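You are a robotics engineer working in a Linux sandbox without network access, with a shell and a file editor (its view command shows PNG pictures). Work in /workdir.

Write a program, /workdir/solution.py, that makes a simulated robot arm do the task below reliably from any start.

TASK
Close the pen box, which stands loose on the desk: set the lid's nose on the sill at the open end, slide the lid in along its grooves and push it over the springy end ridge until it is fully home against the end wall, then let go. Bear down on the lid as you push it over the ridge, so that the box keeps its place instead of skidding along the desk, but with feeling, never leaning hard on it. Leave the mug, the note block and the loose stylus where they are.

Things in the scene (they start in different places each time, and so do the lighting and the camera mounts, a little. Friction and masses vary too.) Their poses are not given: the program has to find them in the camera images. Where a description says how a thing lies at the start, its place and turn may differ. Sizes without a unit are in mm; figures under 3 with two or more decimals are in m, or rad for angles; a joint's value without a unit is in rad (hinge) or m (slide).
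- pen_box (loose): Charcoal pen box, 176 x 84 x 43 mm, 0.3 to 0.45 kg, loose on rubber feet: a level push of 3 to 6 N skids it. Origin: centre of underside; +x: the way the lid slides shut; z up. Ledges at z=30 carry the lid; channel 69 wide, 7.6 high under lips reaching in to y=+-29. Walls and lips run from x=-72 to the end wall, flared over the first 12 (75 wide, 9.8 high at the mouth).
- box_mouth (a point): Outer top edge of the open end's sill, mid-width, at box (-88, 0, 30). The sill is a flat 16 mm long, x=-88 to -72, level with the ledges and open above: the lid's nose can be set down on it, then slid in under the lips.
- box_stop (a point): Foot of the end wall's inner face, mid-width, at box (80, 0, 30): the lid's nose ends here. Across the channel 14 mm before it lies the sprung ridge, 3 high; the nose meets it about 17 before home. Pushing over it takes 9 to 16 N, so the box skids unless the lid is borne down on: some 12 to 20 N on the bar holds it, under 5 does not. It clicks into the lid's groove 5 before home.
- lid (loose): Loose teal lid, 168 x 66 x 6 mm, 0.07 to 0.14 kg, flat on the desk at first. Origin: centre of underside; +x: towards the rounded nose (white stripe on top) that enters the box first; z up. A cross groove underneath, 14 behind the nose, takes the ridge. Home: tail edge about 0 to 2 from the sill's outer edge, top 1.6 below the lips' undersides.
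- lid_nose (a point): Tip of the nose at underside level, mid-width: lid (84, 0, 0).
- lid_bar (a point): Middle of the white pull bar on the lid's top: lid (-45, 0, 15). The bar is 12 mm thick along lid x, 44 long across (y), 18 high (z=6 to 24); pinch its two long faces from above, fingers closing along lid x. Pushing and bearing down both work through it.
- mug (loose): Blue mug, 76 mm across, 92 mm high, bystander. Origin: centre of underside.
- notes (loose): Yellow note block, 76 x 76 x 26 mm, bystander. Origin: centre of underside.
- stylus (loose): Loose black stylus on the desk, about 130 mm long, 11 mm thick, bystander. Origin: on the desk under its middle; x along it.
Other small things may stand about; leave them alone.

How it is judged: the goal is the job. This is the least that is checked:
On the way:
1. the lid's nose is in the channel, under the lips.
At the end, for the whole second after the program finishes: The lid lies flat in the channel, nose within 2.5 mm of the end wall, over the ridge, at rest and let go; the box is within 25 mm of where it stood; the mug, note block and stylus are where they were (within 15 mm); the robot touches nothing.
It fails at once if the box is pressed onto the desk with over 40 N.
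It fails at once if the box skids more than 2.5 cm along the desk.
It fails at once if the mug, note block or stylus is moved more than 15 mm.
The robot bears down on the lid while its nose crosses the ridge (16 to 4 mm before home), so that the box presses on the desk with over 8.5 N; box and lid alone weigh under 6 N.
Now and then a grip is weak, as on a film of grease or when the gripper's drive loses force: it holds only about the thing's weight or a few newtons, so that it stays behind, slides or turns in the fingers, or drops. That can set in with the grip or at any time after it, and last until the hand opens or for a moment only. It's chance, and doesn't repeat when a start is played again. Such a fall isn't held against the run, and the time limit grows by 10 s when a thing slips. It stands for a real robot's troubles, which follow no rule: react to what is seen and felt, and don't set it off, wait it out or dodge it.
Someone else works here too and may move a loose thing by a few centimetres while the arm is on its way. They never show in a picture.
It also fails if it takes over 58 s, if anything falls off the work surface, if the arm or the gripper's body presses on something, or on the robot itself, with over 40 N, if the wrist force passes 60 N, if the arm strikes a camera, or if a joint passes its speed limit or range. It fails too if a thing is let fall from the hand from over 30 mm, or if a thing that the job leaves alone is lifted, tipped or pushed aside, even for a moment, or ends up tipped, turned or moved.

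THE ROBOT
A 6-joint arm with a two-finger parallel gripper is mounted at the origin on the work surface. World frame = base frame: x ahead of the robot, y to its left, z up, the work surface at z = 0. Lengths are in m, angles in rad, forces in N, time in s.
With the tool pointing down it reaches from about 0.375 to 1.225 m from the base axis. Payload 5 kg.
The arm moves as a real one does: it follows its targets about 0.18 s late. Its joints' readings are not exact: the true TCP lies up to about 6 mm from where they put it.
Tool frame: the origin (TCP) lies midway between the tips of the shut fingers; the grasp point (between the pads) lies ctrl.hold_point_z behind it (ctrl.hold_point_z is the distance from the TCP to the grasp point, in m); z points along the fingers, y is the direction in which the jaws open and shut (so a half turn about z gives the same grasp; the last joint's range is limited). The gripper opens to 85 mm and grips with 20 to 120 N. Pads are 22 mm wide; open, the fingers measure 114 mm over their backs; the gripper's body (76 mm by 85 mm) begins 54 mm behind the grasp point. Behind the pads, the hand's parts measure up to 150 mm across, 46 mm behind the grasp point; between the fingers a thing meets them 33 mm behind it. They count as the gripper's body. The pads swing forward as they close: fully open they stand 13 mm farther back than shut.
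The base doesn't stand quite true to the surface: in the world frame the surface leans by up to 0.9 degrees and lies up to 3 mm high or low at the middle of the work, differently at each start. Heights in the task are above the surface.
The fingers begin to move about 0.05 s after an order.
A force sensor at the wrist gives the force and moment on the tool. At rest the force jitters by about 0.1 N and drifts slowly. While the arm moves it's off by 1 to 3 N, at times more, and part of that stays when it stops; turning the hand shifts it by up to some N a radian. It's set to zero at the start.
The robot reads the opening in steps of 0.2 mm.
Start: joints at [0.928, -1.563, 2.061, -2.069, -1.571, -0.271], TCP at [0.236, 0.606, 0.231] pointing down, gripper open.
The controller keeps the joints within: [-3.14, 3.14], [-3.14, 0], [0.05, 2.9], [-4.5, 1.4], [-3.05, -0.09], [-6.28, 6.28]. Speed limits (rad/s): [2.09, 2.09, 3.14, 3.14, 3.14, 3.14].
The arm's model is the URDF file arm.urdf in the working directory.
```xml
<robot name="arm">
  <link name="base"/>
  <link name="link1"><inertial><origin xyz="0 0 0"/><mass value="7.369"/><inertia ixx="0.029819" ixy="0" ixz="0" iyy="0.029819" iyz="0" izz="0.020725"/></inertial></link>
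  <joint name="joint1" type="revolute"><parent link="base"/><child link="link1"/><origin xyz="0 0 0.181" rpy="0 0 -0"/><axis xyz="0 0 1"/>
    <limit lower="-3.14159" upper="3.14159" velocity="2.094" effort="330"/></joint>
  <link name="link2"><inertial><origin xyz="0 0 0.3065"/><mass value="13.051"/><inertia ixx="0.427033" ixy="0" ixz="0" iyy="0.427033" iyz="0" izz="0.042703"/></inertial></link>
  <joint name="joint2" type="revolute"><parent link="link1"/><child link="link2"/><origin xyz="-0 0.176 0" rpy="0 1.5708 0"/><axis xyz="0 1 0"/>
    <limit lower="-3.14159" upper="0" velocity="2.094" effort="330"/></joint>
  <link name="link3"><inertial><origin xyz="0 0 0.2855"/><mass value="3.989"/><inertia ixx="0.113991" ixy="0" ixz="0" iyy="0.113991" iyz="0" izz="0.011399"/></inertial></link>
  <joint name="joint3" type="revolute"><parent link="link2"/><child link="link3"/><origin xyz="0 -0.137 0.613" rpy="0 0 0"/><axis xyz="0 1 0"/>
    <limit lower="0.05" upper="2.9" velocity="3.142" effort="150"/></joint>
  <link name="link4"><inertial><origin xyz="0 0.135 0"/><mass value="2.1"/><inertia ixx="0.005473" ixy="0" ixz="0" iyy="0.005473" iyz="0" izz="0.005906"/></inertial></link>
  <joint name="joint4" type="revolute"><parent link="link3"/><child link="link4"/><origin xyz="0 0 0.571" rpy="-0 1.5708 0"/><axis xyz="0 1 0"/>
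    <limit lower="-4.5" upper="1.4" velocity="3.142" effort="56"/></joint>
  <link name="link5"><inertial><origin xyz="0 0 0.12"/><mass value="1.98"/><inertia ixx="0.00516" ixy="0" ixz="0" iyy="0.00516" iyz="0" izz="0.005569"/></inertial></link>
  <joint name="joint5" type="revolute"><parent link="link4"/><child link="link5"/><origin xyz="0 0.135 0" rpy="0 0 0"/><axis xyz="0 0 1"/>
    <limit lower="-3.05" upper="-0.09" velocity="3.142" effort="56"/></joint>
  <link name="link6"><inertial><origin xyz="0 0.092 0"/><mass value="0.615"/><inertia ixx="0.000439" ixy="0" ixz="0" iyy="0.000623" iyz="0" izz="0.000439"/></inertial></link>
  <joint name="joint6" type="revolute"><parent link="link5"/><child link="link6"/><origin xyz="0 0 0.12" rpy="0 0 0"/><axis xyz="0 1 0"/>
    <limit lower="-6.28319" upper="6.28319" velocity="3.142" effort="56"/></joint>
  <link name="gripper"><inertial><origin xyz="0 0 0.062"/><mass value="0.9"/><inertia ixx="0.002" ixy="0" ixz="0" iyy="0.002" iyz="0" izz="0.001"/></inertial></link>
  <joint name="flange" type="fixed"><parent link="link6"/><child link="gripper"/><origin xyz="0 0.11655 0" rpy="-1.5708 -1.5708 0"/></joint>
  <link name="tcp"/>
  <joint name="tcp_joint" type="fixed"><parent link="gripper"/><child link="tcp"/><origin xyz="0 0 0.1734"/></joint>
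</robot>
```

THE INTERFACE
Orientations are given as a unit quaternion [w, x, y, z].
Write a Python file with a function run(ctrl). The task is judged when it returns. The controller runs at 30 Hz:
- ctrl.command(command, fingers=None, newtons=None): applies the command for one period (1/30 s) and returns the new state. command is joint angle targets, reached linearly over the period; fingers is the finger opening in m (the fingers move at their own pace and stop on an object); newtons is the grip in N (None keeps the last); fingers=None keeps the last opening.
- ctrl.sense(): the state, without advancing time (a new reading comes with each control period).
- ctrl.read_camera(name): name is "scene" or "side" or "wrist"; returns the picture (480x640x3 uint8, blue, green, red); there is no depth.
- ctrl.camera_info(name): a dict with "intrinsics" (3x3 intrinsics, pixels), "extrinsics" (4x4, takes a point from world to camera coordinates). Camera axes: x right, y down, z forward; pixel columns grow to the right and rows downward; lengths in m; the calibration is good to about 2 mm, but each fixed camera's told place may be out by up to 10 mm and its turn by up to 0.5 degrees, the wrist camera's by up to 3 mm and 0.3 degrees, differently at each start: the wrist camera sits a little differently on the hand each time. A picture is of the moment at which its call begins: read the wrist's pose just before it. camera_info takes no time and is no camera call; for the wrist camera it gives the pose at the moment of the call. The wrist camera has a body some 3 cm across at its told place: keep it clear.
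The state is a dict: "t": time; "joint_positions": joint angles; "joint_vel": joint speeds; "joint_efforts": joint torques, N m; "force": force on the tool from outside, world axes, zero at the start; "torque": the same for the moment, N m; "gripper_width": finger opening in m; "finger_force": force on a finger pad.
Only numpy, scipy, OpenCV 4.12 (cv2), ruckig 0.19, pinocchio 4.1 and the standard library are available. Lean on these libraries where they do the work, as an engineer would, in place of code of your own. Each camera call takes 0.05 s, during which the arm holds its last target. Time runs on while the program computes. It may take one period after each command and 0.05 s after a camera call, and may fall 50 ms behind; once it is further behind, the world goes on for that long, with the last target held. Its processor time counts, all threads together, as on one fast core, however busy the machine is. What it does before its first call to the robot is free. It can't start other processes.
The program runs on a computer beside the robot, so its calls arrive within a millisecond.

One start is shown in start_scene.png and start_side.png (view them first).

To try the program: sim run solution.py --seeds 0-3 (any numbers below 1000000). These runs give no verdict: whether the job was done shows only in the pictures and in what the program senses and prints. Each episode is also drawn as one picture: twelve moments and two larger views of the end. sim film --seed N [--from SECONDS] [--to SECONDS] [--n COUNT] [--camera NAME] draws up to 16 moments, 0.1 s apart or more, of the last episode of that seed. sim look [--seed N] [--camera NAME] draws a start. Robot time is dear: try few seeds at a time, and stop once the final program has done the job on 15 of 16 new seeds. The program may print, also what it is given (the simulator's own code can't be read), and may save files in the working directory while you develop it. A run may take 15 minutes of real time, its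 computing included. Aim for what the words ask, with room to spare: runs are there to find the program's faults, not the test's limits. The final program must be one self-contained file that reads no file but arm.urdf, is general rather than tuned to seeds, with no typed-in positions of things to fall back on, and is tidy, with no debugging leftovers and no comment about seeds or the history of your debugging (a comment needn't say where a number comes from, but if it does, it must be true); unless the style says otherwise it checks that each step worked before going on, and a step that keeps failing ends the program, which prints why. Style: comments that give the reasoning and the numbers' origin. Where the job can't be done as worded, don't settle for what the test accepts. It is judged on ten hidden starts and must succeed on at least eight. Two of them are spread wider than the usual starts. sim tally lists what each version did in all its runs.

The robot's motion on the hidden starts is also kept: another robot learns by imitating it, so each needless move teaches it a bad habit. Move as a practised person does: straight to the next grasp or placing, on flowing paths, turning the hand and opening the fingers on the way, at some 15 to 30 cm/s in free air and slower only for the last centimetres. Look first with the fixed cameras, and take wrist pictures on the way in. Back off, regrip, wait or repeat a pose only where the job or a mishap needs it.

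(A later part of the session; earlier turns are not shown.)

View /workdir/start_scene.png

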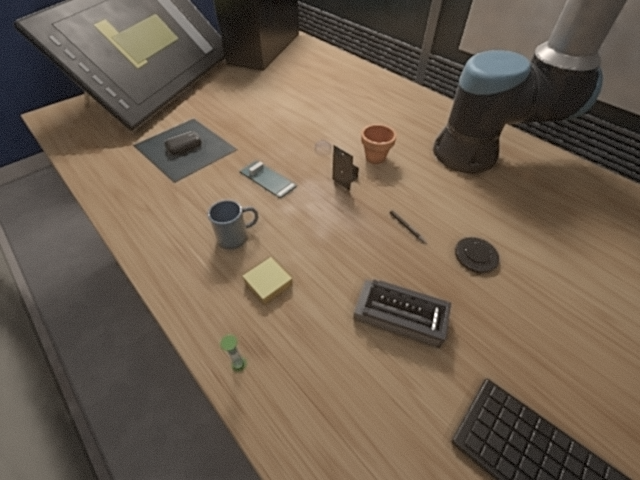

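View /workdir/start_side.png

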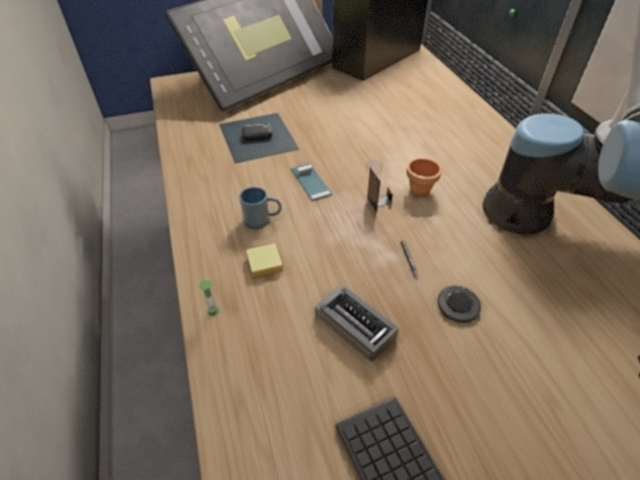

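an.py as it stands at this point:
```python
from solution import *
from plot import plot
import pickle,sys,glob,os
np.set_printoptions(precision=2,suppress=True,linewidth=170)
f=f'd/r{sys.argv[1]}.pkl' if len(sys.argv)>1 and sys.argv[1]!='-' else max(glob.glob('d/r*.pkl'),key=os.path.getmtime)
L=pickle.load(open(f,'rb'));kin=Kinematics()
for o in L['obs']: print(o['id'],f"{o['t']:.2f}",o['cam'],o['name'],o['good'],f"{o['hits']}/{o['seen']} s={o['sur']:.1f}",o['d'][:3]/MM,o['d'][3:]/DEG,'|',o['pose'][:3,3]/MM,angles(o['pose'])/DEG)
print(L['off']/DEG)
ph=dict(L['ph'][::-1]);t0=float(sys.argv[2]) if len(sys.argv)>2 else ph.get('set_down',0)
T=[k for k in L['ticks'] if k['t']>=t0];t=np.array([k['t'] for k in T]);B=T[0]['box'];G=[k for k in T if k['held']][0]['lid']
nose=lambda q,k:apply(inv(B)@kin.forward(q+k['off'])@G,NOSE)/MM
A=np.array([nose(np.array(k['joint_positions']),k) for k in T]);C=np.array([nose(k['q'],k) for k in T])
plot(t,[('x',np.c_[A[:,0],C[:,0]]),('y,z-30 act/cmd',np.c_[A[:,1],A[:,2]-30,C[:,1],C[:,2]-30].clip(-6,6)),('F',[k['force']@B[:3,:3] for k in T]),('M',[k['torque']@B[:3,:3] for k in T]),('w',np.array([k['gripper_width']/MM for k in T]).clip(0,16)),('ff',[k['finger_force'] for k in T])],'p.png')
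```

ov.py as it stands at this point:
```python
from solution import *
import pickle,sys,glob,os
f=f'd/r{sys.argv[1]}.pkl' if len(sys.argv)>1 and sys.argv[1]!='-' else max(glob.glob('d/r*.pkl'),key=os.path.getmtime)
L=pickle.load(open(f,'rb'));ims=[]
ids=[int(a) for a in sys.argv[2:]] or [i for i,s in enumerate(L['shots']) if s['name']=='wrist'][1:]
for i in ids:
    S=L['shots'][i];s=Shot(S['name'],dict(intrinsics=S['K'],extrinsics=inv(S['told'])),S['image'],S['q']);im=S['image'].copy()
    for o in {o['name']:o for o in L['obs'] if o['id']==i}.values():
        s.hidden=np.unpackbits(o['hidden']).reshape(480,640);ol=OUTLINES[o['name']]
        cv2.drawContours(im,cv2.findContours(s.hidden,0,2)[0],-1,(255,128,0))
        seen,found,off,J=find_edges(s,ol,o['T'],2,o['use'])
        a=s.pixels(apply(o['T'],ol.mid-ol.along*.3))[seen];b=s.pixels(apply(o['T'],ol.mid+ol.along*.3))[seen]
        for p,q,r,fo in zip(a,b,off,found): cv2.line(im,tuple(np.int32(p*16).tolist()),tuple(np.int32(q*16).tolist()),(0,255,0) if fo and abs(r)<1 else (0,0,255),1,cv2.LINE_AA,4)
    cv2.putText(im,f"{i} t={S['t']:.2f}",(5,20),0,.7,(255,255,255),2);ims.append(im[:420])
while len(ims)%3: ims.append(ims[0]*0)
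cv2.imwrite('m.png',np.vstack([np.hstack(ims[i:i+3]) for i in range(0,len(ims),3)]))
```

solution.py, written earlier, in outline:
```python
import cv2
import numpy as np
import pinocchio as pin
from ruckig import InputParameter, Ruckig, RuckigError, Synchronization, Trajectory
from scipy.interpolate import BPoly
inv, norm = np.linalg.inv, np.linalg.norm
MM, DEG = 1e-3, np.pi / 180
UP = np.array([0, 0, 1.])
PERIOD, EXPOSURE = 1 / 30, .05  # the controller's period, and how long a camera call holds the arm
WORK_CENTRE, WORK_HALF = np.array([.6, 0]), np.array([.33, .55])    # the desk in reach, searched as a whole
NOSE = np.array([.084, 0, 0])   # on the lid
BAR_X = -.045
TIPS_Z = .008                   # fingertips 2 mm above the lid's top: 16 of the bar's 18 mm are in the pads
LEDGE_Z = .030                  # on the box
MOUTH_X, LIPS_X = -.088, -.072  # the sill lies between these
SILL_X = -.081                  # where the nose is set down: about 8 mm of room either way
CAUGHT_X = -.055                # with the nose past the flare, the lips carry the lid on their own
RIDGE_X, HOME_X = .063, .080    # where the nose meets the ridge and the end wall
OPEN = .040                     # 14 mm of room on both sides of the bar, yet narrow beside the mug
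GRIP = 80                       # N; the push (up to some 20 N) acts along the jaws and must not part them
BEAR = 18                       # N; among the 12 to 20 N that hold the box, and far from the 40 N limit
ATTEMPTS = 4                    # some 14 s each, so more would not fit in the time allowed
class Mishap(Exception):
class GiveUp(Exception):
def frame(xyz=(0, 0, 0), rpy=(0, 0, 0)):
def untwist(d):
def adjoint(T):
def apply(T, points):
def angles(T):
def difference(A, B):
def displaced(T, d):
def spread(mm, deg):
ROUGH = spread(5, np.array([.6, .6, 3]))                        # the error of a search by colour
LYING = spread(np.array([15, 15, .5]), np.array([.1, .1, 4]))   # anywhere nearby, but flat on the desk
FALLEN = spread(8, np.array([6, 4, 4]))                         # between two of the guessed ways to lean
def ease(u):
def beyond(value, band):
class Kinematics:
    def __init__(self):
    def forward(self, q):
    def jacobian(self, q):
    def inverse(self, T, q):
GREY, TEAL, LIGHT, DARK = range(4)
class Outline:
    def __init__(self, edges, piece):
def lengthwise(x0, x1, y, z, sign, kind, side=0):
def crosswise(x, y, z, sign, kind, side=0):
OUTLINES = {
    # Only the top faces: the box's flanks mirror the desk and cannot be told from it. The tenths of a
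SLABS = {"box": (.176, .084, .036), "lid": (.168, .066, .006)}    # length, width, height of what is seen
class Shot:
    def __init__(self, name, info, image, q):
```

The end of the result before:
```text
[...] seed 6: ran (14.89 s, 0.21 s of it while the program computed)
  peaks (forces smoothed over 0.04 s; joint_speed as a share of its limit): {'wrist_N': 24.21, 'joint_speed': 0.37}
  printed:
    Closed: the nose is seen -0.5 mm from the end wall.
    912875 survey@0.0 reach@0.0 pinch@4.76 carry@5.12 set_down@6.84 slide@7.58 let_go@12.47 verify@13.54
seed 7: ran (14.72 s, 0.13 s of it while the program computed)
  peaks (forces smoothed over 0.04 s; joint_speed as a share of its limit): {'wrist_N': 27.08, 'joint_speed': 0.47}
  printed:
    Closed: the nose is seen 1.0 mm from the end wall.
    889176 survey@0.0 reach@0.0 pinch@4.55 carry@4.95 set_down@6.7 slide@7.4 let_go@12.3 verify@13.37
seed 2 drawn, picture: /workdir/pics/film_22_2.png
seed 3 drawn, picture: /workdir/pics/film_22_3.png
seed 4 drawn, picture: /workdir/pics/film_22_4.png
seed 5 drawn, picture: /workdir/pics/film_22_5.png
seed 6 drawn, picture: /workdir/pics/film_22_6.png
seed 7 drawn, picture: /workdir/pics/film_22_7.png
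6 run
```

```bash
cd /workdir; python an.py 910949 4 | head -18; cp p.png p3.png; python an.py 911126 4| head -26; python - <<'E'
from solution import *
import pickle
np.set_printoptions(precision=2,suppress=True,linewidth=190)
kin=Kinematics()
for key in (910949,911126,923430):
  L=pickle.load(open(f'd/r{key}.pkl','rb'))
  for k in L['ticks']:
    if 4.65<k['t']<5.4: print(k['t'],kin.forward(np.array(k['joint_positions'])+k['off'])[:3,3]/MM,kin.forward(k['q']+k['off'])[:3,3]/MM,k['force'],k['torque'],round(k['gripper_width']*1e3,1),round(k['finger_force']))
  print()
E
python ov.py 911126 8 9 10 11 12 13
```

View /workdir/m.png

```text
0 0.00 wrist pads True 20/20 s=0.8 [-0.76 -0.71  1.49] [ 0.07  0.02 -0.  ] | [-0.71  0.3   1.56] [ 0.01 -0.02 -0.01]
1 0.00 scene box False 43/62 s=35.1 [-1.37 11.89  7.62] [21.99 -2.57 -0.69] | [470.84 179.99   0.  ] [  0.    -0.   107.66]
2 0.00 side box True 47/62 s=1.2 [ 9.76  3.31 16.15] [ 0.23 -1.09 -0.91] | [462.97 179.81   0.6 ] [  0.02  -0.11 106.79]
1 0.00 scene lid True 34/36 s=0.4 [ 5.82 -3.5   3.5 ] [ 0.62 -1.36 -0.21] | [ 441.38 -216.51   -0.29] [ 0.08 -0.14 74.62]
2 0.00 side lid True 34/36 s=1.5 [-6.63  4.06 -6.5 ] [-1.04 -2.66 -0.33] | [ 439.57 -216.68   -0.83] [ 0.06 -0.26 74.42]
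3 1.67 wrist box False 32/54 s=1.6 [-6.19  1.96  0.41] [ 0.05 -0.25  0.36] | [464.29 179.05   0.96] [ -0.08  -0.24 106.83]
3 1.67 wrist lid False 0/0 s=0.0 [0. 0. 0.] [0. 0. 0.] | [ 439.57 -216.68   -0.83] [ 0.06 -0.26 74.42]
4 2.02 wrist box True 52/62 s=6.7 [-10.4   12.81  -5.73] [-0.28  0.93  0.32] | [457.42 168.8   -2.04] [ -0.23   0.27 107.22]
4 2.02 wrist lid False 0/0 s=0.0 [0. 0. 0.] [0. 0. 0.] | [ 434.85 -224.83   -0.82] [-0.33  0.1  74.47]
5 2.40 wrist box True 61/62 s=0.9 [-0.45 -0.77 -1.03] [ 0.45 -0.1   0.01] | [458.17 167.8   -2.4 ] [ -0.15   0.34 107.32]
5 2.40 wrist lid False 3/3 s=3.7 [-3.09  5.97 -0.65] [-0.18 -0.08 -0.13] | [ 435.85 -225.21   -0.56] [-0.31  0.19 74.49]
6 2.75 wrist box True 62/62 s=1.6 [-0.51 -1.04  0.31] [-0.18  0.   -0.  ] | [458.45 167.02  -2.69] [ -0.21   0.43 107.45]
6 2.75 wrist lid True 22/24 s=4.5 [-4.94  5.88 -2.6 ] [ 0.03 -0.19 -0.52] | [ 431.04 -226.56   -2.19] [-0.44 -0.02 74.23]
7 3.10 wrist box True 59/60 s=0.4 [-0.01 -0.44 -0.17] [-0.31 -0.    0.01] | [458.61 168.67  -2.69] [ -0.43   0.26 107.72]
7 3.10 wrist lid True 35/36 s=0.5 [-0.57  0.08 -1.41] [ 0.09  0.02 -0.05] | [ 431.44 -226.83   -2.62] [-0.49 -0.08 74.24]
8 3.45 wrist lid True 35/36 s=0.5 [-0.03  0.03  0.82] [ 0.39 -0.14  0.01] | [ 418.62 -205.4    -2.46] [-0.44 -0.07 74.22]
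9 3.80 wrist lid True 36/36 s=4.6 [ 0.35 -0.55 -1.08] [ 1.09 -0.12  0.05] | [ 419.6  -205.1    -2.94] [-0.33 -0.13 74.37]
10 4.18 wrist lid True 26/27 s=7.4 [ 0.09 -0.87 -0.89] [ 0.79 -0.1   0.13] | [ 420.48 -204.62   -4.05] [-0.32 -0.18 74.58]
0 0.00 wrist pads True 20/20 s=2.8 [-1.36 -2.71 -1.24] [ 0.    0.09 -0.08] | [-1.28  2.76 -0.41] [-0.06 -0.04 -0.09]
1 0.00 scene box True 56/62 s=0.6 [-1.09 -6.94 10.22] [-1.3  -0.46 -0.38] | [499.27 229.59   0.34] [-0.   -0.06 77.5 ]
2 0.00 side box True 59/62 s=0.8 [ 1.26  4.27 -7.88] [0.07 0.64 0.41] | [497.95 231.47  -0.19] [-0.02  0.03 77.79]
1 0.00 scene lid True 35/36 s=1.9 [ 7.57 -7.61 14.48] [ 2.86 -2.08 -1.12] | [ 457.76 -207.69    0.15] [ 0.03 -0.02 84.43]
2 0.00 side lid True 34/36 s=1.2 [10.97 -1.09  6.93] [ 1.76 -1.38  0.41] | [ 457.71 -207.05   -0.2 ] [ 0.06 -0.14 84.71]
3 1.48 wrist box True 60/62 s=7.1 [-5.14  1.77  2.55] [ 0.38  0.04 -1.41] | [497.76 230.18   1.99] [ 0.21 -0.2  77.05]
3 1.48 wrist lid False 0/0 s=0.0 [0. 0. 0.] [0. 0. 0.] | [ 454.19 -209.29    0.24] [ 0.18 -0.23 84.55]
4 1.83 wrist box True 57/62 s=1.0 [0.69 0.68 1.16] [ 0.16 -0.22 -0.14] | [497.71 231.1    2.7 ] [ 0.25 -0.3  76.96]
4 1.83 wrist lid False 0/0 s=0.0 [0. 0. 0.] [0. 0. 0.] | [ 453.59 -208.69    0.12] [ 0.2  -0.34 84.52]
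5 2.22 wrist box True 60/60 s=1.6 [ 0.55 -0.75 -0.84] [-0.28 -0.32  0.  ] | [499.14 230.81   3.03] [ 0.16 -0.37 77.05]
5 2.22 wrist lid False 0/0 s=0.0 [0. 0. 0.] [0. 0. 0.] | [ 454.99 -209.03   -0.02] [ 0.11 -0.4  84.55]
6 2.57 wrist box True 58/62 s=1.9 [ 0.25  0.69 -1.96] [ 0.43 -0.06 -0.03] | [499.18 231.55   3.12] [ 0.24 -0.44 77.  ]
6 2.57 wrist lid True 18/18 s=3.1 [-1.05  4.66  0.31] [ 0.15 -0.05  0.  ] | [ 450.61 -208.93   -1.18] [ 0.2  -0.58 84.64]
7 2.92 wrist box True 53/53 s=2.5 [ 1.22 -0.01 -2.62] [ 0.19 -0.4   0.09] | [499.08 232.8    3.15] [ 0.26 -0.64 77.17]
7 2.92 wrist lid True 31/31 s=0.4 [0.97 0.11 1.06] [-0.02  0.13  0.08] | [ 450.95 -208.76   -1.49] [ 0.18 -0.61 84.74]
8 3.30 wrist lid True 34/36 s=0.7 [ 0.31 -0.28  0.28] [ 0.11 -0.12  0.1 ] | [ 451.21 -208.71   -1.46] [ 0.18 -0.62 84.82]
9 3.68 wrist lid True 33/36 s=2.0 [ 0.14 -0.03 -1.33] [ 0.77 -0.06 -0.04] | [ 451.71 -208.6    -1.63] [ 0.29 -0.67 84.83]
10 4.03 wrist lid True 26/28 s=0.7 [ 0.12  0.04 -0.91] [ 0.17  0.03 -0.03] | [ 451.87 -208.5    -1.91] [ 0.32 -0.71 84.84]
11 4.42 wrist lid True 24/26 s=1.2 [-0.03 -0.29 -0.35] [0.07 0.05 0.04] | [ 452.07 -208.25   -2.33] [ 0.27 -0.71 84.89]
13 6.95 wrist box False 0/0 s=0.0 [0. 0. 0.] [0. 0. 0.] | [499.34 234.     3.06] [ 0.35 -0.69 77.27]
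14 6.95 scene box True 55/62 s=0.6 [ 1.78 -3.82  7.22] [-2.09 -0.26 -0.08] | [499.3  233.83   3.07] [ 0.34 -0.7  77.22]
15 6.95 side box True 58/62 s=0.8 [-4.24  1.99 -6.58] [-0.7   1.    0.33] | [499.1  233.9    3.05] [ 0.34 -0.69 77.38]
13 6.95 wrist lid True 25/27 s=0.1 [ 0.52  0.12 -0.22] [-0.03  0.05 -0.25] | [ 452.25 -204.59   -2.4 ] [ 0.25 -0.7  84.93]
16 7.13 wrist lid True 27/28 s=0.3 [ 0.02  0.09 -0.19] [-0.2   0.01  0.07] | [ 452.21 -204.58   -2.46] [ 0.22 -0.7  84.99]
17 7.35 wrist lid True 29/29 s=0.2 [-0.06 -0.01 -0.04] [0.2  0.02 0.02] | [ 452.23 -204.6    -2.46] [ 0.25 -0.7  85.01]
18 7.73 wrist lid True 25/27 s=0.2 [ 0.09 -0.   -0.24] [0.06 0.02 0.02] | [ 452.23 -204.53   -2.54] [ 0.25 -0.7  85.02]
4.6667 [ 408.35 -247.9    15.63] [ 408.46 -248.02    5.24] [ 0.35 -0.53 -0.4 ] [-0.01  0.02 -0.  ] 40.0 0
4.7 [ 408.36 -247.92   13.15] [ 408.46 -248.02    4.47] [ 0.36 -0.22  0.2 ] [-0.01  0.01 -0.01] 40.0 0
4.7333 [ 408.37 -247.92   11.01] [ 408.46 -248.02    4.02] [ 0.19 -0.23 -1.01] [ 0.    0.03 -0.  ] 40.0 0
4.7667 [ 408.37 -247.92    9.21] [ 408.46 -248.01    3.84] [-0.68 -0.42 -1.13] [-0.    0.02 -0.01] 40.0 0
4.8 [ 408.37 -247.91    7.74] [ 408.46 -248.01    3.8 ] [-0.06 -0.44 -1.68] [-0.02  0.01 -0.  ] 40.0 0
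4.8333 [ 408.38 -247.94    6.65] [ 408.46 -248.01    3.8 ] [-0.23  0.27 -1.14] [-0.    0.02  0.  ] 40.0 0
4.8667 [ 408.38 -247.94    5.77] [ 408.46 -248.01    3.8 ] [-0.19  0.13 -0.77] [-0.    0.02 -0.  ] 40.0 0
4.9 [ 408.39 -247.94    5.14] [ 408.46 -248.01    3.8 ] [-0.45 -0.29 -0.76] [-0.01  0.03 -0.  ] 38.5 0
4.9333 [ 408.39 -247.95    4.7 ] [ 408.46 -248.01    3.8 ] [-0.07 -0.54 -0.9 ] [-0.    0.02  0.01] 34.1 0
4.9667 [ 408.41 -247.96    4.41] [ 408.46 -248.01    3.8 ] [-0.24 -0.53 -0.62] [-0.01  0.02 -0.01] 29.2 0
5.0 [ 408.42 -247.97    4.21] [ 408.46 -248.01    3.8 ] [-0.27 -0.63 -0.88] [-0.    0.02  0.  ] 24.3 0
5.0333 [ 408.43 -247.98    4.07] [ 408.46 -248.01    3.8 ] [ 0.04 -0.51 -0.78] [-0.01  0.02 -0.01] 19.2 0
5.0667 [ 408.43 -247.99    3.98] [ 408.46 -248.01    3.8 ] [ 0.28 -0.81 -0.37] [-0.01  0.01 -0.02] 14.3 0
5.1 [ 408.49 -248.07    3.99] [ 408.46 -248.01    3.8 ] [-6.32  6.59 30.28] [2.27 1.74 0.02] 10.0 73
5.1333 [ 408.66 -248.24    4.13] [ 408.46 -248.01    3.8 ] [-1.77  1.88 10.  ] [0.81 0.6  0.03] 9.8 78
5.1667 [ 408.66 -248.24    4.12] [ 408.46 -248.01    3.8 ] [-3.01  3.22 13.54] [1.12 0.85 0.03] 9.8 79
5.2 [ 408.67 -248.24    4.12] [ 408.46 -248.01    3.82] [-3.28  3.41 14.28] [1.2  0.94 0.03] 9.8 79
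5.2333 [ 408.66 -248.24    4.12] [ 408.46 -248.01    3.82] [-3.39  3.61 14.59] [1.24 0.96 0.03] 9.8 79
5.2667 [ 408.67 -248.25    4.12] [ 408.46 -248.01    3.82] [-3.28  3.48 14.37] [1.22 0.97 0.03] 9.8 79
5.3 [ 408.66 -248.24    4.12] [ 408.46 -248.01    3.82] [-3.49  3.41 14.23] [1.2  0.96 0.03] 9.8 79
5.3333 [ 408.67 -248.24    4.12] [ 408.46 -248.01    3.84] [-3.14  3.53 14.19] [1.2  0.94 0.03] 9.8 79
5.3667 [ 408.66 -248.24    4.12] [ 408.46 -248.02    3.99] [-3.22  3.46 14.08] [1.17 0.92 0.02] 9.8 79

4.6667 [ 447.94 -253.07   12.88] [ 448.09 -253.17    5.38] [ 1.44  0.07 -0.85] [-0.03 -0.06 -0.04] 40.0 0
4.7 [ 447.95 -253.03   10.95] [ 448.09 -253.17    5.16] [ 0.88 -0.33 -0.36] [-0.03 -0.04 -0.03] 40.0 0
4.7333 [ 447.97 -253.04    9.43] [ 448.09 -253.17    5.11] [ 0.81  0.71 -0.07] [-0.03 -0.05 -0.03] 40.0 0
4.7667 [ 447.98 -253.05    8.18] [ 448.09 -253.17    5.11] [ 0.1  -0.33 -0.45] [-0.04 -0.05 -0.02] 40.0 0
4.8 [ 447.98 -253.05    7.23] [ 448.09 -253.17    5.11] [ 0.52 -0.28 -1.06] [-0.04 -0.07 -0.02] 40.0 0
4.8333 [ 447.99 -253.06    6.55] [ 448.09 -253.17    5.11] [ 0.7  -0.25 -0.51] [-0.04 -0.07 -0.01] 40.0 0
4.8667 [ 448.   -253.08    6.08] [ 448.09 -253.17    5.11] [ 0.31 -0.18 -0.31] [-0.04 -0.06 -0.03] 38.5 0
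4.9 [ 448.02 -253.1     5.76] [ 448.09 -253.17    5.11] [ 0.77  0.01 -0.41] [-0.04 -0.06 -0.02] 34.1 0
4.9333 [ 448.04 -253.12    5.55] [ 448.09 -253.17    5.11] [ 0.49 -0.25 -0.27] [-0.04 -0.04 -0.01] 29.2 0
4.9667 [ 448.05 -253.13    5.4 ] [ 448.09 -253.17    5.11] [ 0.55 -0.1  -0.07] [-0.03 -0.05 -0.02] 24.3 0
5.0 [ 448.06 -253.14    5.3 ] [ 448.09 -253.17    5.11] [ 0.61 -0.2  -0.04] [-0.03 -0.03 -0.02] 19.2 0
5.0333 [ 448.07 -253.15    5.24] [ 448.09 -253.17    5.11] [ 0.8  -0.04  0.1 ] [-0.02 -0.05 -0.02] 14.3 0
5.0667 [ 448.13 -253.22    5.27] [ 448.09 -253.17    5.11] [-3.55  5.46 23.45] [1.53 1.17 0.01] 10.0 73
5.1 [ 448.3  -253.37    5.4 ] [ 448.09 -253.17    5.11] [-0.28  1.4   6.57] [0.4  0.35 0.01] 9.8 79
5.1333 [ 448.29 -253.37    5.39] [ 448.09 -253.17    5.11] [-1.22  1.72  9.66] [ 0.62  0.49 -0.  ] 9.8 79
5.1667 [ 448.29 -253.37    5.39] [ 448.09 -253.17    5.13] [-1.22  2.08 10.15] [0.68 0.56 0.02] 9.8 79
5.2 [ 448.29 -253.36    5.39] [ 448.09 -253.17    5.28] [-1.55  2.21 10.3 ] [0.7  0.58 0.  ] 9.8 79
5.2333 [ 448.29 -253.35    5.39] [ 448.09 -253.17    5.66] [2.21 0.04 3.78] [ 0.08 -0.38 -0.05] 9.8 79
5.2667 [ 448.31 -253.35    5.39] [ 448.09 -253.15    6.42] [ 1.63 -0.02  3.07] [ 0.02 -0.26 -0.04] 9.8 79
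5.3 [ 448.26 -253.31    5.43] [ 448.09 -253.11    7.66] [ 1.24 -0.69 -1.46] [-0.11 -0.06 -0.03] 10.3 65
5.3333 [ 448.11 -253.16    5.52] [ 448.09 -252.98    9.49] [ 1.01 -0.29 -1.91] [-0.07 -0.04 -0.04] 11.5 19
5.3667 [ 448.04 -253.08    5.88] [ 448.09 -252.71   11.92] [ 0.82 -0.53 -1.17] [-0.09 -0.05 -0.03] 11.8 6

4.675 [ 532.05 -245.21   21.95] [ 532.13 -245.33   12.1 ] [ 1.12  1.4  -0.48] [ 0.06 -0.02 -0.01] 40.0 0
4.7083 [ 532.06 -245.24   19.66] [ 532.13 -245.33   11.41] [ 0.79  0.97 -0.47] [ 0.06 -0.   -0.01] 40.0 0
4.7417 [ 532.05 -245.25   17.6 ] [ 532.12 -245.33   11.04] [ 0.93  0.88 -0.07] [ 0.05 -0.01 -0.02] 40.0 0
4.775 [ 532.03 -245.25   15.86] [ 532.12 -245.33   10.91] [ 0.77  0.67 -0.05] [ 0.04 -0.02 -0.01] 40.0 0
4.8083 [ 532.03 -245.24   14.47] [ 532.12 -245.33   10.89] [0.48 0.42 0.22] [ 0.05 -0.01 -0.  ] 40.0 0
4.8417 [ 532.02 -245.24   13.4 ] [ 532.12 -245.33   10.89] [0.67 1.41 0.47] [ 0.05  0.   -0.  ] 40.0 0
4.875 [ 532.03 -245.26   12.62] [ 532.12 -245.33   10.89] [0.81 1.68 0.33] [ 0.06 -0.02 -0.01] 40.0 0
4.9083 [ 532.03 -245.26   12.06] [ 532.12 -245.33   10.89] [ 0.61  1.07 -0.63] [ 0.05 -0.03 -0.01] 38.5 0
4.9417 [ 532.05 -245.28   11.68] [ 532.12 -245.33   10.89] [ 0.26  1.28 -0.15] [ 0.05 -0.01 -0.02] 34.1 0
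4.975 [ 532.07 -245.29   11.42] [ 532.12 -245.33   10.89] [ 0.24  1.1  -0.32] [ 0.06 -0.01 -0.02] 29.2 0
5.0083 [ 532.08 -245.29   11.24] [ 532.12 -245.33   10.89] [ 0.16  1.56 -0.26] [ 0.06 -0.01 -0.02] 24.3 0
5.0417 [ 532.09 -245.3    11.13] [ 532.12 -245.33   10.89] [ 0.37  1.34 -0.37] [ 0.06 -0.02 -0.  ] 19.2 0
5.075 [ 532.1  -245.31   11.05] [ 532.12 -245.33   10.89] [ 0.29  1.46 -0.18] [ 0.06 -0.02 -0.01] 14.3 0
5.1083 [ 532.16 -245.38   11.07] [ 532.12 -245.33   10.89] [-2.91  4.74 16.62] [ 0.99  0.88 -0.01] 10.0 74
5.1417 [ 532.33 -245.49   11.21] [ 532.12 -245.33   10.89] [-1.06  2.2   5.43] [ 0.29  0.4  -0.01] 9.8 79
5.175 [ 532.33 -245.5    11.2 ] [ 532.12 -245.33   10.89] [-1.7   3.08  8.12] [0.53 0.57 0.  ] 9.8 80
5.2083 [ 532.33 -245.5    11.2 ] [ 532.12 -245.33   10.92] [-1.89  3.18  8.44] [ 0.57  0.62 -0.01] 9.8 80
5.2417 [ 532.33 -245.5    11.19] [ 532.12 -245.33   11.06] [-1.93  3.13  8.25] [ 0.57  0.63 -0.02] 9.8 80
5.275 [ 532.33 -245.5    11.2 ] [ 532.12 -245.33   11.44] [-1.82  2.88  7.74] [ 0.52  0.56 -0.  ] 9.8 80
5.3083 [ 532.33 -245.49   11.22] [ 532.12 -245.31   12.2 ] [-0.27  1.89  4.51] [ 0.26  0.16 -0.01] 9.8 79
5.3417 [ 532.3  -245.47   11.26] [ 532.11 -245.28   13.44] [ 0.36  0.72 -0.61] [-0.03 -0.08 -0.02] 9.8 79
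5.375 [ 532.14 -245.34   11.33] [ 532.09 -245.16   15.27] [-0.27  1.52 -1.6 ] [ 0.02  0.01 -0.01] 9.8 79
```

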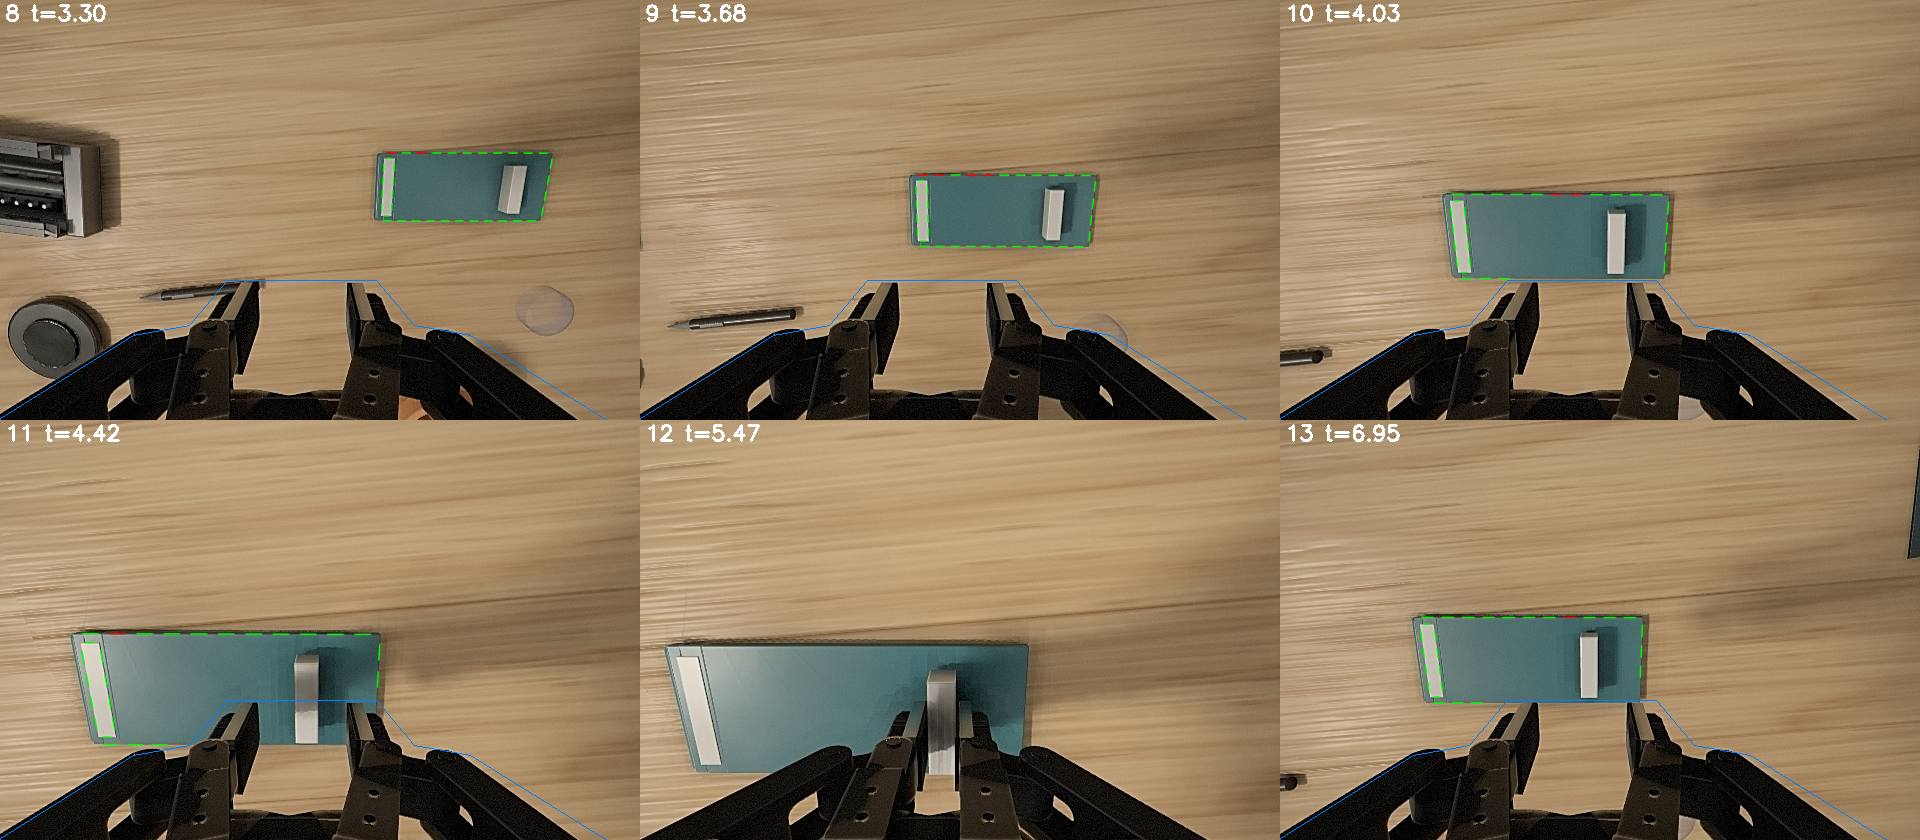

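```bash
cd /workdir; cat > summ.py <<'E'
from solution import *
import pickle,sys,glob,os
np.set_printoptions(precision=2,suppress=True,linewidth=200)
kin=Kinematics()
for f in sorted(glob.glob('d/r*.pkl'),key=os.path.getmtime)[-int(sys.argv[1]):]:
  L=pickle.load(open(f,'rb'));ph=dict(L['ph'])
  if 'slide' not in ph: print(f,'no slide');continue
  T=[k for k in L['ticks'] if ph['slide']<=k['t']<=ph['let_go']+.07];B=T[0]['box'];G=T[0]['lid']
  if len(T)<30: print(f,'short');continue
  Z=np.mean([k['force'] for k in L['ticks'] if ph['slide']-.5<k['t']<ph['slide']-.3],0)
  N=np.array([apply(inv(B)@kin.forward(np.array(k['joint_positions'])+k['off'])@G,NOSE)/MM for k in T]);F=np.array([(k['force']-Z)@B[:3,:3] for k in T])
  r=np.argmax((N[:,0]>50)&(-F[:,0]>9));pre=N[:,0]<N[r,0]-3;rid=(N[:,0]>N[r,0])&(N[:,0]<N[r,0]+13)
  ex=np.convolve(-F[:,0]-.45*abs(F[:,2]),np.ones(3)/3,'same')
  fin=inv(B)@L['pose']['box']
  print(f[3:9],f'touch z {N[0,2]-30:.1f} ridge x {N[r,0]:.1f} wall {N[-1,0]:.1f} y {N[-1,1]:.1f} z {N[-1,2]-30:.1f}| excess {ex[pre].max():.1f} Fy {abs(F[pre,1]).max():.1f} Fz free {F[N[:,0]<36,2].min() if (N[:,0]<36).any() else 0:.1f}..{F[N[:,0]<36,2].max() if (N[:,0]<36).any() else 0:.1f} ridge Fz {F[rid,2].min():.1f}..{F[rid,2].max():.1f} push {-F[rid,0].min():.1f} end {-F[-1,0]:.1f}| box',fin[:3,3]/MM,angles(fin)/DEG,'dq',L['off']/DEG)
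E
python summ.py 8
cat > ba2.py <<'E'
from solution import *
import pickle,sys,glob,os
from scipy.optimize import least_squares
np.set_printoptions(precision=2,suppress=True,linewidth=200)
kin=Kinematics();runs=[]
for f in sorted(glob.glob('d/r*.pkl'),key=os.path.getmtime)[-int(sys.argv[1]):]:
  L=pickle.load(open(f,'rb'));S0=L['shots'][0];mount=inv(kin.forward(S0['q']))@S0['told'];ph=dict(L['ph'][::-1])
  obs=[];X=[];cur={}
  for o in sorted(L['obs'],key=lambda o:o['t']):
    if not o['good'] or o['t']>ph['set_down']+.3 or (o['name']=='lid' and o['t']>ph['pinch']) or (o['name']!='pads' and (o['seen']<22 or o['hits']<.8*o['seen'])): continue
    S=L['shots'][o['id']];s=Shot(S['name'],dict(intrinsics=S['K'],extrinsics=inv(S['told'])),S['image'],S['q']);s.hidden=np.unpackbits(o['hidden']).reshape(480,640)
    ft=Fit(s,OUTLINES[o['name']],o['T'],spread(10,3),2,o['use']);T=ft.pose
    ray=inv(T)[:3,3];px=norm(ray)/s.K[0,0]/MM*(1 if s.name=='wrist' else 2);fl=spread(.3*px,px*np.array([.8,.4,.08]));fl[:3,:3]+=np.outer(ray,ray)*(px/200)**2
    Wt=np.linalg.cholesky(inv(inv(ft.information+inv(spread(10,3)))+fl)).T
    tk=[k for k in L['ticks'] if k['t']<=S['t']];v=np.array(tk[-1]['joint_vel']) if tk else np.zeros(6)
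    sg=np.zeros(6);qq=S0['q'].copy()
    for k in tk: 
        q=np.array(k['joint_positions']);sg=np.clip(sg+(q-qq)/.002,-1,1);qq=q
    W=S['told']@T;n=o['name'];j=None
    if n!='pads':
        if n not in cur or (s.name=='wrist' and cur.get(n+'w') is not None and norm((W[:3,3]-cur[n+'w'])[:2])>.012): cur[n]=len(X);X.append(W)
        if s.name=='wrist': cur[n+'w']=W[:3,3]
        j=cur[n]
    obs.append((s.name,j,S['q'],v,sg,S['told'],T,Wt))
  runs.append((f,mount,S0['q'],X,obs))
def res(x,sig,R,full=False):
    f,mount,q0,X,obs=R;y=x*sig;r=[]
    for cam,j,q,v,sg,told,T,Wt in obs:
        if cam=='wrist':
            h=kin.forward(q+y[:6]+y[24:30]*(q-q0)-v*y[36]-sg*y[30:36]);c=h@mount@untwist(y[6:12])
        else: c=told@untwist(y[12:18] if cam=='scene' else y[18:24])
        O=h if j is None else X[j]@untwist(y[37+6*j:43+6*j])
        r.append(Wt@pin.log6(pin.SE3(inv(T)@inv(c)@O)).vector)
    return np.r_[np.concatenate(r),x]
for nm,ex in [('offs',[0]*13),('gain',[.005]*6+[0]*7),('backlash',[0]*6+[.002]*6+[0]),('lat',[0]*12+[.02])]:
  print(nm)
  for R in runs:
    sig=np.r_[[.007]*6,[.002]*3,[.0035]*3,([.006]*3+[.005]*3)*2,ex,([.03]*3+[.1]*3)*len(R[3])]
    o=least_squares(res,np.zeros(len(sig)),args=(sig,R),method='lm');y=o.x*sig
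    print(' ',R[0][3:9],len(R[4]),f'{2*o.cost:.1f}','dq',y[:6]/DEG,'mount',y[6:9]/MM,y[9:12]/DEG,{'offs':'','gain':y[24:30]*1e3,'backlash':y[30:36]/DEG,'lat':y[36]*1e3}[nm])
E
python ba2.py 7
```

```text
902776 touch z -2.5 ridge x 62.5 wall 79.2 y -1.3 z -1.3| excess 0.9 Fy 1.2 Fz free 0.1..7.4 ridge Fz 17.5..23.9 push 16.1 end 18.3| box [ 0.06 -0.   -0.02] [-0.01 -0.    0.01] dq [ 0.09  0.1   0.07 -0.13 -0.11 -0.44]
915666 touch z -0.5 ridge x 65.2 wall 82.1 y -1.0 z -0.9| excess 1.6 Fy 3.9 Fz free -0.8..1.7 ridge Fz 16.1..20.8 push 15.7 end 5.0| box [ 1.81 -1.99 -0.  ] [ 0.04 -0.04 -0.31] dq [ 0.06  0.02  0.01 -0.37  0.33 -0.57]
923430 touch z -0.5 ridge x 64.3 wall 80.8 y 0.1 z -0.6| excess 0.8 Fy 1.3 Fz free 0.3..2.4 ridge Fz 18.1..21.5 push 13.1 end 2.6| box [ 0.83 -0.14 -0.04] [ 0.02  0.03 -0.09] dq [ 0.18  0.06 -0.03 -0.19  0.35 -0.59]
918210 touch z -0.5 ridge x 65.3 wall 82.1 y 0.2 z 0.3| excess 0.7 Fy 1.1 Fz free 1.0..8.1 ridge Fz 18.1..21.9 push 15.7 end 3.7| box [2.35 0.46 0.05] [-0.01 -0.01  0.29] dq [ 0.08  0.01 -0.08 -0.21  0.25 -0.74]
910949 touch z 1.5 ridge x 65.1 wall 80.2 y 0.3 z 1.2| excess 0.3 Fy 1.8 Fz free -0.1..4.4 ridge Fz 16.1..24.5 push 13.2 end 4.3| box [ 0.61  0.51 -0.08] [-0.08  0.04  0.05] dq [ 0.04 -0.18 -0.   -0.29  0.31 -0.75]
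911126 touch z -1.0 ridge x 65.7 wall 80.8 y -0.0 z -2.3| excess 0.5 Fy 2.3 Fz free 0.0..7.2 ridge Fz 13.1..21.5 push 13.3 end 0.8| box [ 0.97 -0.95 -0.21] [-0.12  0.04  0.03] dq [ 0.12 -0.05 -0.   -0.23  0.29 -0.7 ]
912875 touch z -0.5 ridge x 63.8 wall 80.6 y 0.1 z -0.1| excess 0.2 Fy 1.6 Fz free 0.7..3.7 ridge Fz 19.0..21.7 push 14.2 end 12.7| box [-0.01  0.2   0.12] [ 0.05 -0.04 -0.26] dq [ 0.23  0.1  -0.11 -0.18  0.33 -0.59]
889176 touch z 1.0 ridge x 64.5 wall 81.0 y 0.1 z 0.9| excess 0.3 Fy 1.5 Fz free -0.7..2.5 ridge Fz 17.2..24.9 push 15.2 end 3.3| box [ 2.16  0.31 -0.04] [-0.07 -0.01 -0.02] dq [ 0.13 -0.2   0.18 -0.19  0.4  -0.69]
offs
  915666 12 21.5 dq [ 0.06  0.15 -0.   -0.48  0.35 -0.61] mount [ 1.2  -0.39  0.29] [ 0.16  0.05 -0.08] 
  923430 18 52.2 dq [ 0.46 -0.05 -0.06 -0.14  0.32 -0.64] mount [-0.67  1.81 -1.72] [ 0.03 -0.01  0.01] 
  918210 16 45.5 dq [ 0.24  0.27 -0.1  -0.17  0.36 -0.82] mount [-0.98 -1.54 -0.81] [ 0.03 -0.1  -0.25] 
  910949 16 26.8 dq [ 0.13 -0.17  0.16 -0.41  0.34 -0.81] mount [-0.75  0.51  1.56] [ 0.1  -0.02 -0.09] 
  911126 20 52.1 dq [ 0.25 -0.12  0.02 -0.2   0.28 -0.71] mount [-1.3   2.86 -0.41] [-0.02 -0.05 -0.19] 
  912875 18 51.7 dq [ 0.59 -0.06 -0.2  -0.17  0.27 -0.59] mount [-1.64  0.07  2.17] [ 0.1   0.03 -0.02] 
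  889176 16 95.7 dq [ 0.41 -0.55  0.43 -0.31  0.24 -0.62] mount [0.32 0.1  1.01] [-0.06 -0.07 -0.02] 
gain
  915666 12 21.1 dq [ 0.13  0.16 -0.   -0.41  0.37 -0.58] mount [ 1.21 -0.42  0.3 ] [ 0.15  0.04 -0.08] [ 1.34  0.59 -0.54 -2.11  0.02  0.21]
  923430 18 50.0 dq [ 0.3  -0.08 -0.13 -0.09  0.39 -0.67] mount [-0.68  1.66 -1.7 ] [-0.03  0.    0.01] [-2.48  2.74 -0.45 -1.49  0.07 -1.04]
  918210 16 43.2 dq [ 0.38  0.24 -0.03 -0.12  0.36 -0.81] mount [-1.01 -1.5  -0.82] [ 0.04 -0.09 -0.24] [ 3.32 -0.99  0.16 -0.96 -0.01 -3.38]
  910949 16 26.3 dq [ 0.15 -0.19  0.11 -0.38  0.35 -0.8 ] mount [-0.74  0.49  1.56] [ 0.09 -0.02 -0.09] [ 0.39 -1.48  1.71 -1.53 -0.04 -1.09]
  911126 20 51.7 dq [ 0.31 -0.13 -0.02 -0.16  0.27 -0.69] mount [-1.26  2.87 -0.4 ] [-0.02 -0.07 -0.19] [ 0.75 -0.65  1.69 -1.12  0.04  0.95]
  912875 18 51.1 dq [ 0.51 -0.08 -0.22 -0.17  0.31 -0.61] mount [-1.62 -0.03  2.19] [ 0.06  0.03 -0.02] [-1.09  1.99  0.71  0.21  0.08  0.04]
  889176 16 92.1 dq [ 0.55 -0.56  0.48 -0.17  0.21 -0.64] mount [0.23 0.09 1.  ] [-0.07 -0.04 -0.02] [ 2.76  0.37 -2.69 -3.4   0.21 -3.45]
backlash
  915666 12 20.3 dq [ 0.05  0.14 -0.09 -0.28  0.32 -0.61] mount [ 1.27 -0.51  0.33] [ 0.11  0.02 -0.08] [ 0.   -0.01 -0.02 -0.02  0.01 -0.05]
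  923430 18 46.4 dq [ 0.46 -0.02 -0.22  0.03  0.15 -0.6 ] mount [-0.62  1.7  -1.76] [ 0.   -0.01  0.02] [ 0.04  0.02 -0.01 -0.04  0.03 -0.08]
  918210 16 44.2 dq [ 0.23  0.25 -0.1  -0.17  0.38 -0.84] mount [-0.96 -1.57 -0.79] [ 0.01 -0.11 -0.25] [ 0.02 -0.01 -0.    0.    0.01  0.06]
  910949 16 26.2 dq [ 0.13 -0.18  0.05 -0.29  0.37 -0.77] mount [-0.72  0.44  1.57] [ 0.07 -0.03 -0.08] [ 0.01 -0.01 -0.02  0.02  0.   -0.02]
  911126 20 51.3 dq [ 0.26 -0.1   0.05 -0.22  0.26 -0.68] mount [-1.34  2.97 -0.44] [ 0.02 -0.04 -0.19] [ 0.02 -0.    0.01  0.01 -0.03  0.03]
  912875 18 50.8 dq [ 0.54 -0.06 -0.24 -0.09  0.23 -0.61] mount [-1.61  0.04  2.16] [ 0.09  0.03 -0.02] [ 0.04  0.01 -0.   -0.03  0.   -0.01]
  889176 16 89.6 dq [ 0.44 -0.42  0.34 -0.19  0.22 -0.58] mount [0.24 0.17 0.96] [-0.03 -0.03 -0.01] [0.04 0.07 0.02 0.03 0.06 0.08]
lat
  915666 12 21.5 dq [ 0.06  0.15 -0.03 -0.44  0.35 -0.63] mount [ 1.21 -0.41  0.3 ] [ 0.15  0.04 -0.08] -0.5456215588088529
  923430 18 51.0 dq [ 0.45 -0.08 -0.17  0.02  0.33 -0.71] mount [-0.67  1.76 -1.71] [ 0.01 -0.    0.01] -2.3033596423169596
  918210 16 40.2 dq [ 0.28  0.24  0.03 -0.36  0.33 -0.66] mount [-1.06 -1.53 -0.79] [ 0.03 -0.07 -0.23] 5.1459539563520265
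  910949 16 26.6 dq [ 0.13 -0.17  0.2  -0.46  0.33 -0.78] mount [-0.75  0.52  1.55] [ 0.1  -0.02 -0.09] 0.9729876445302998
  911126 20 51.9 dq [ 0.27 -0.1   0.06 -0.27  0.26 -0.67] mount [-1.29  2.87 -0.41] [-0.02 -0.05 -0.19] 1.0977818524268328
  912875 18 51.7 dq [ 0.59 -0.05 -0.17 -0.2   0.27 -0.57] mount [-1.63  0.08  2.17] [ 0.1   0.03 -0.02] 0.4763863450832828
  889176 16 86.6 dq [ 0.38 -0.54  0.48 -0.3   0.22 -0.44] mount [0.29 0.23 0.97] [-0.01 -0.06  0.  ] 10.608703670562523
```

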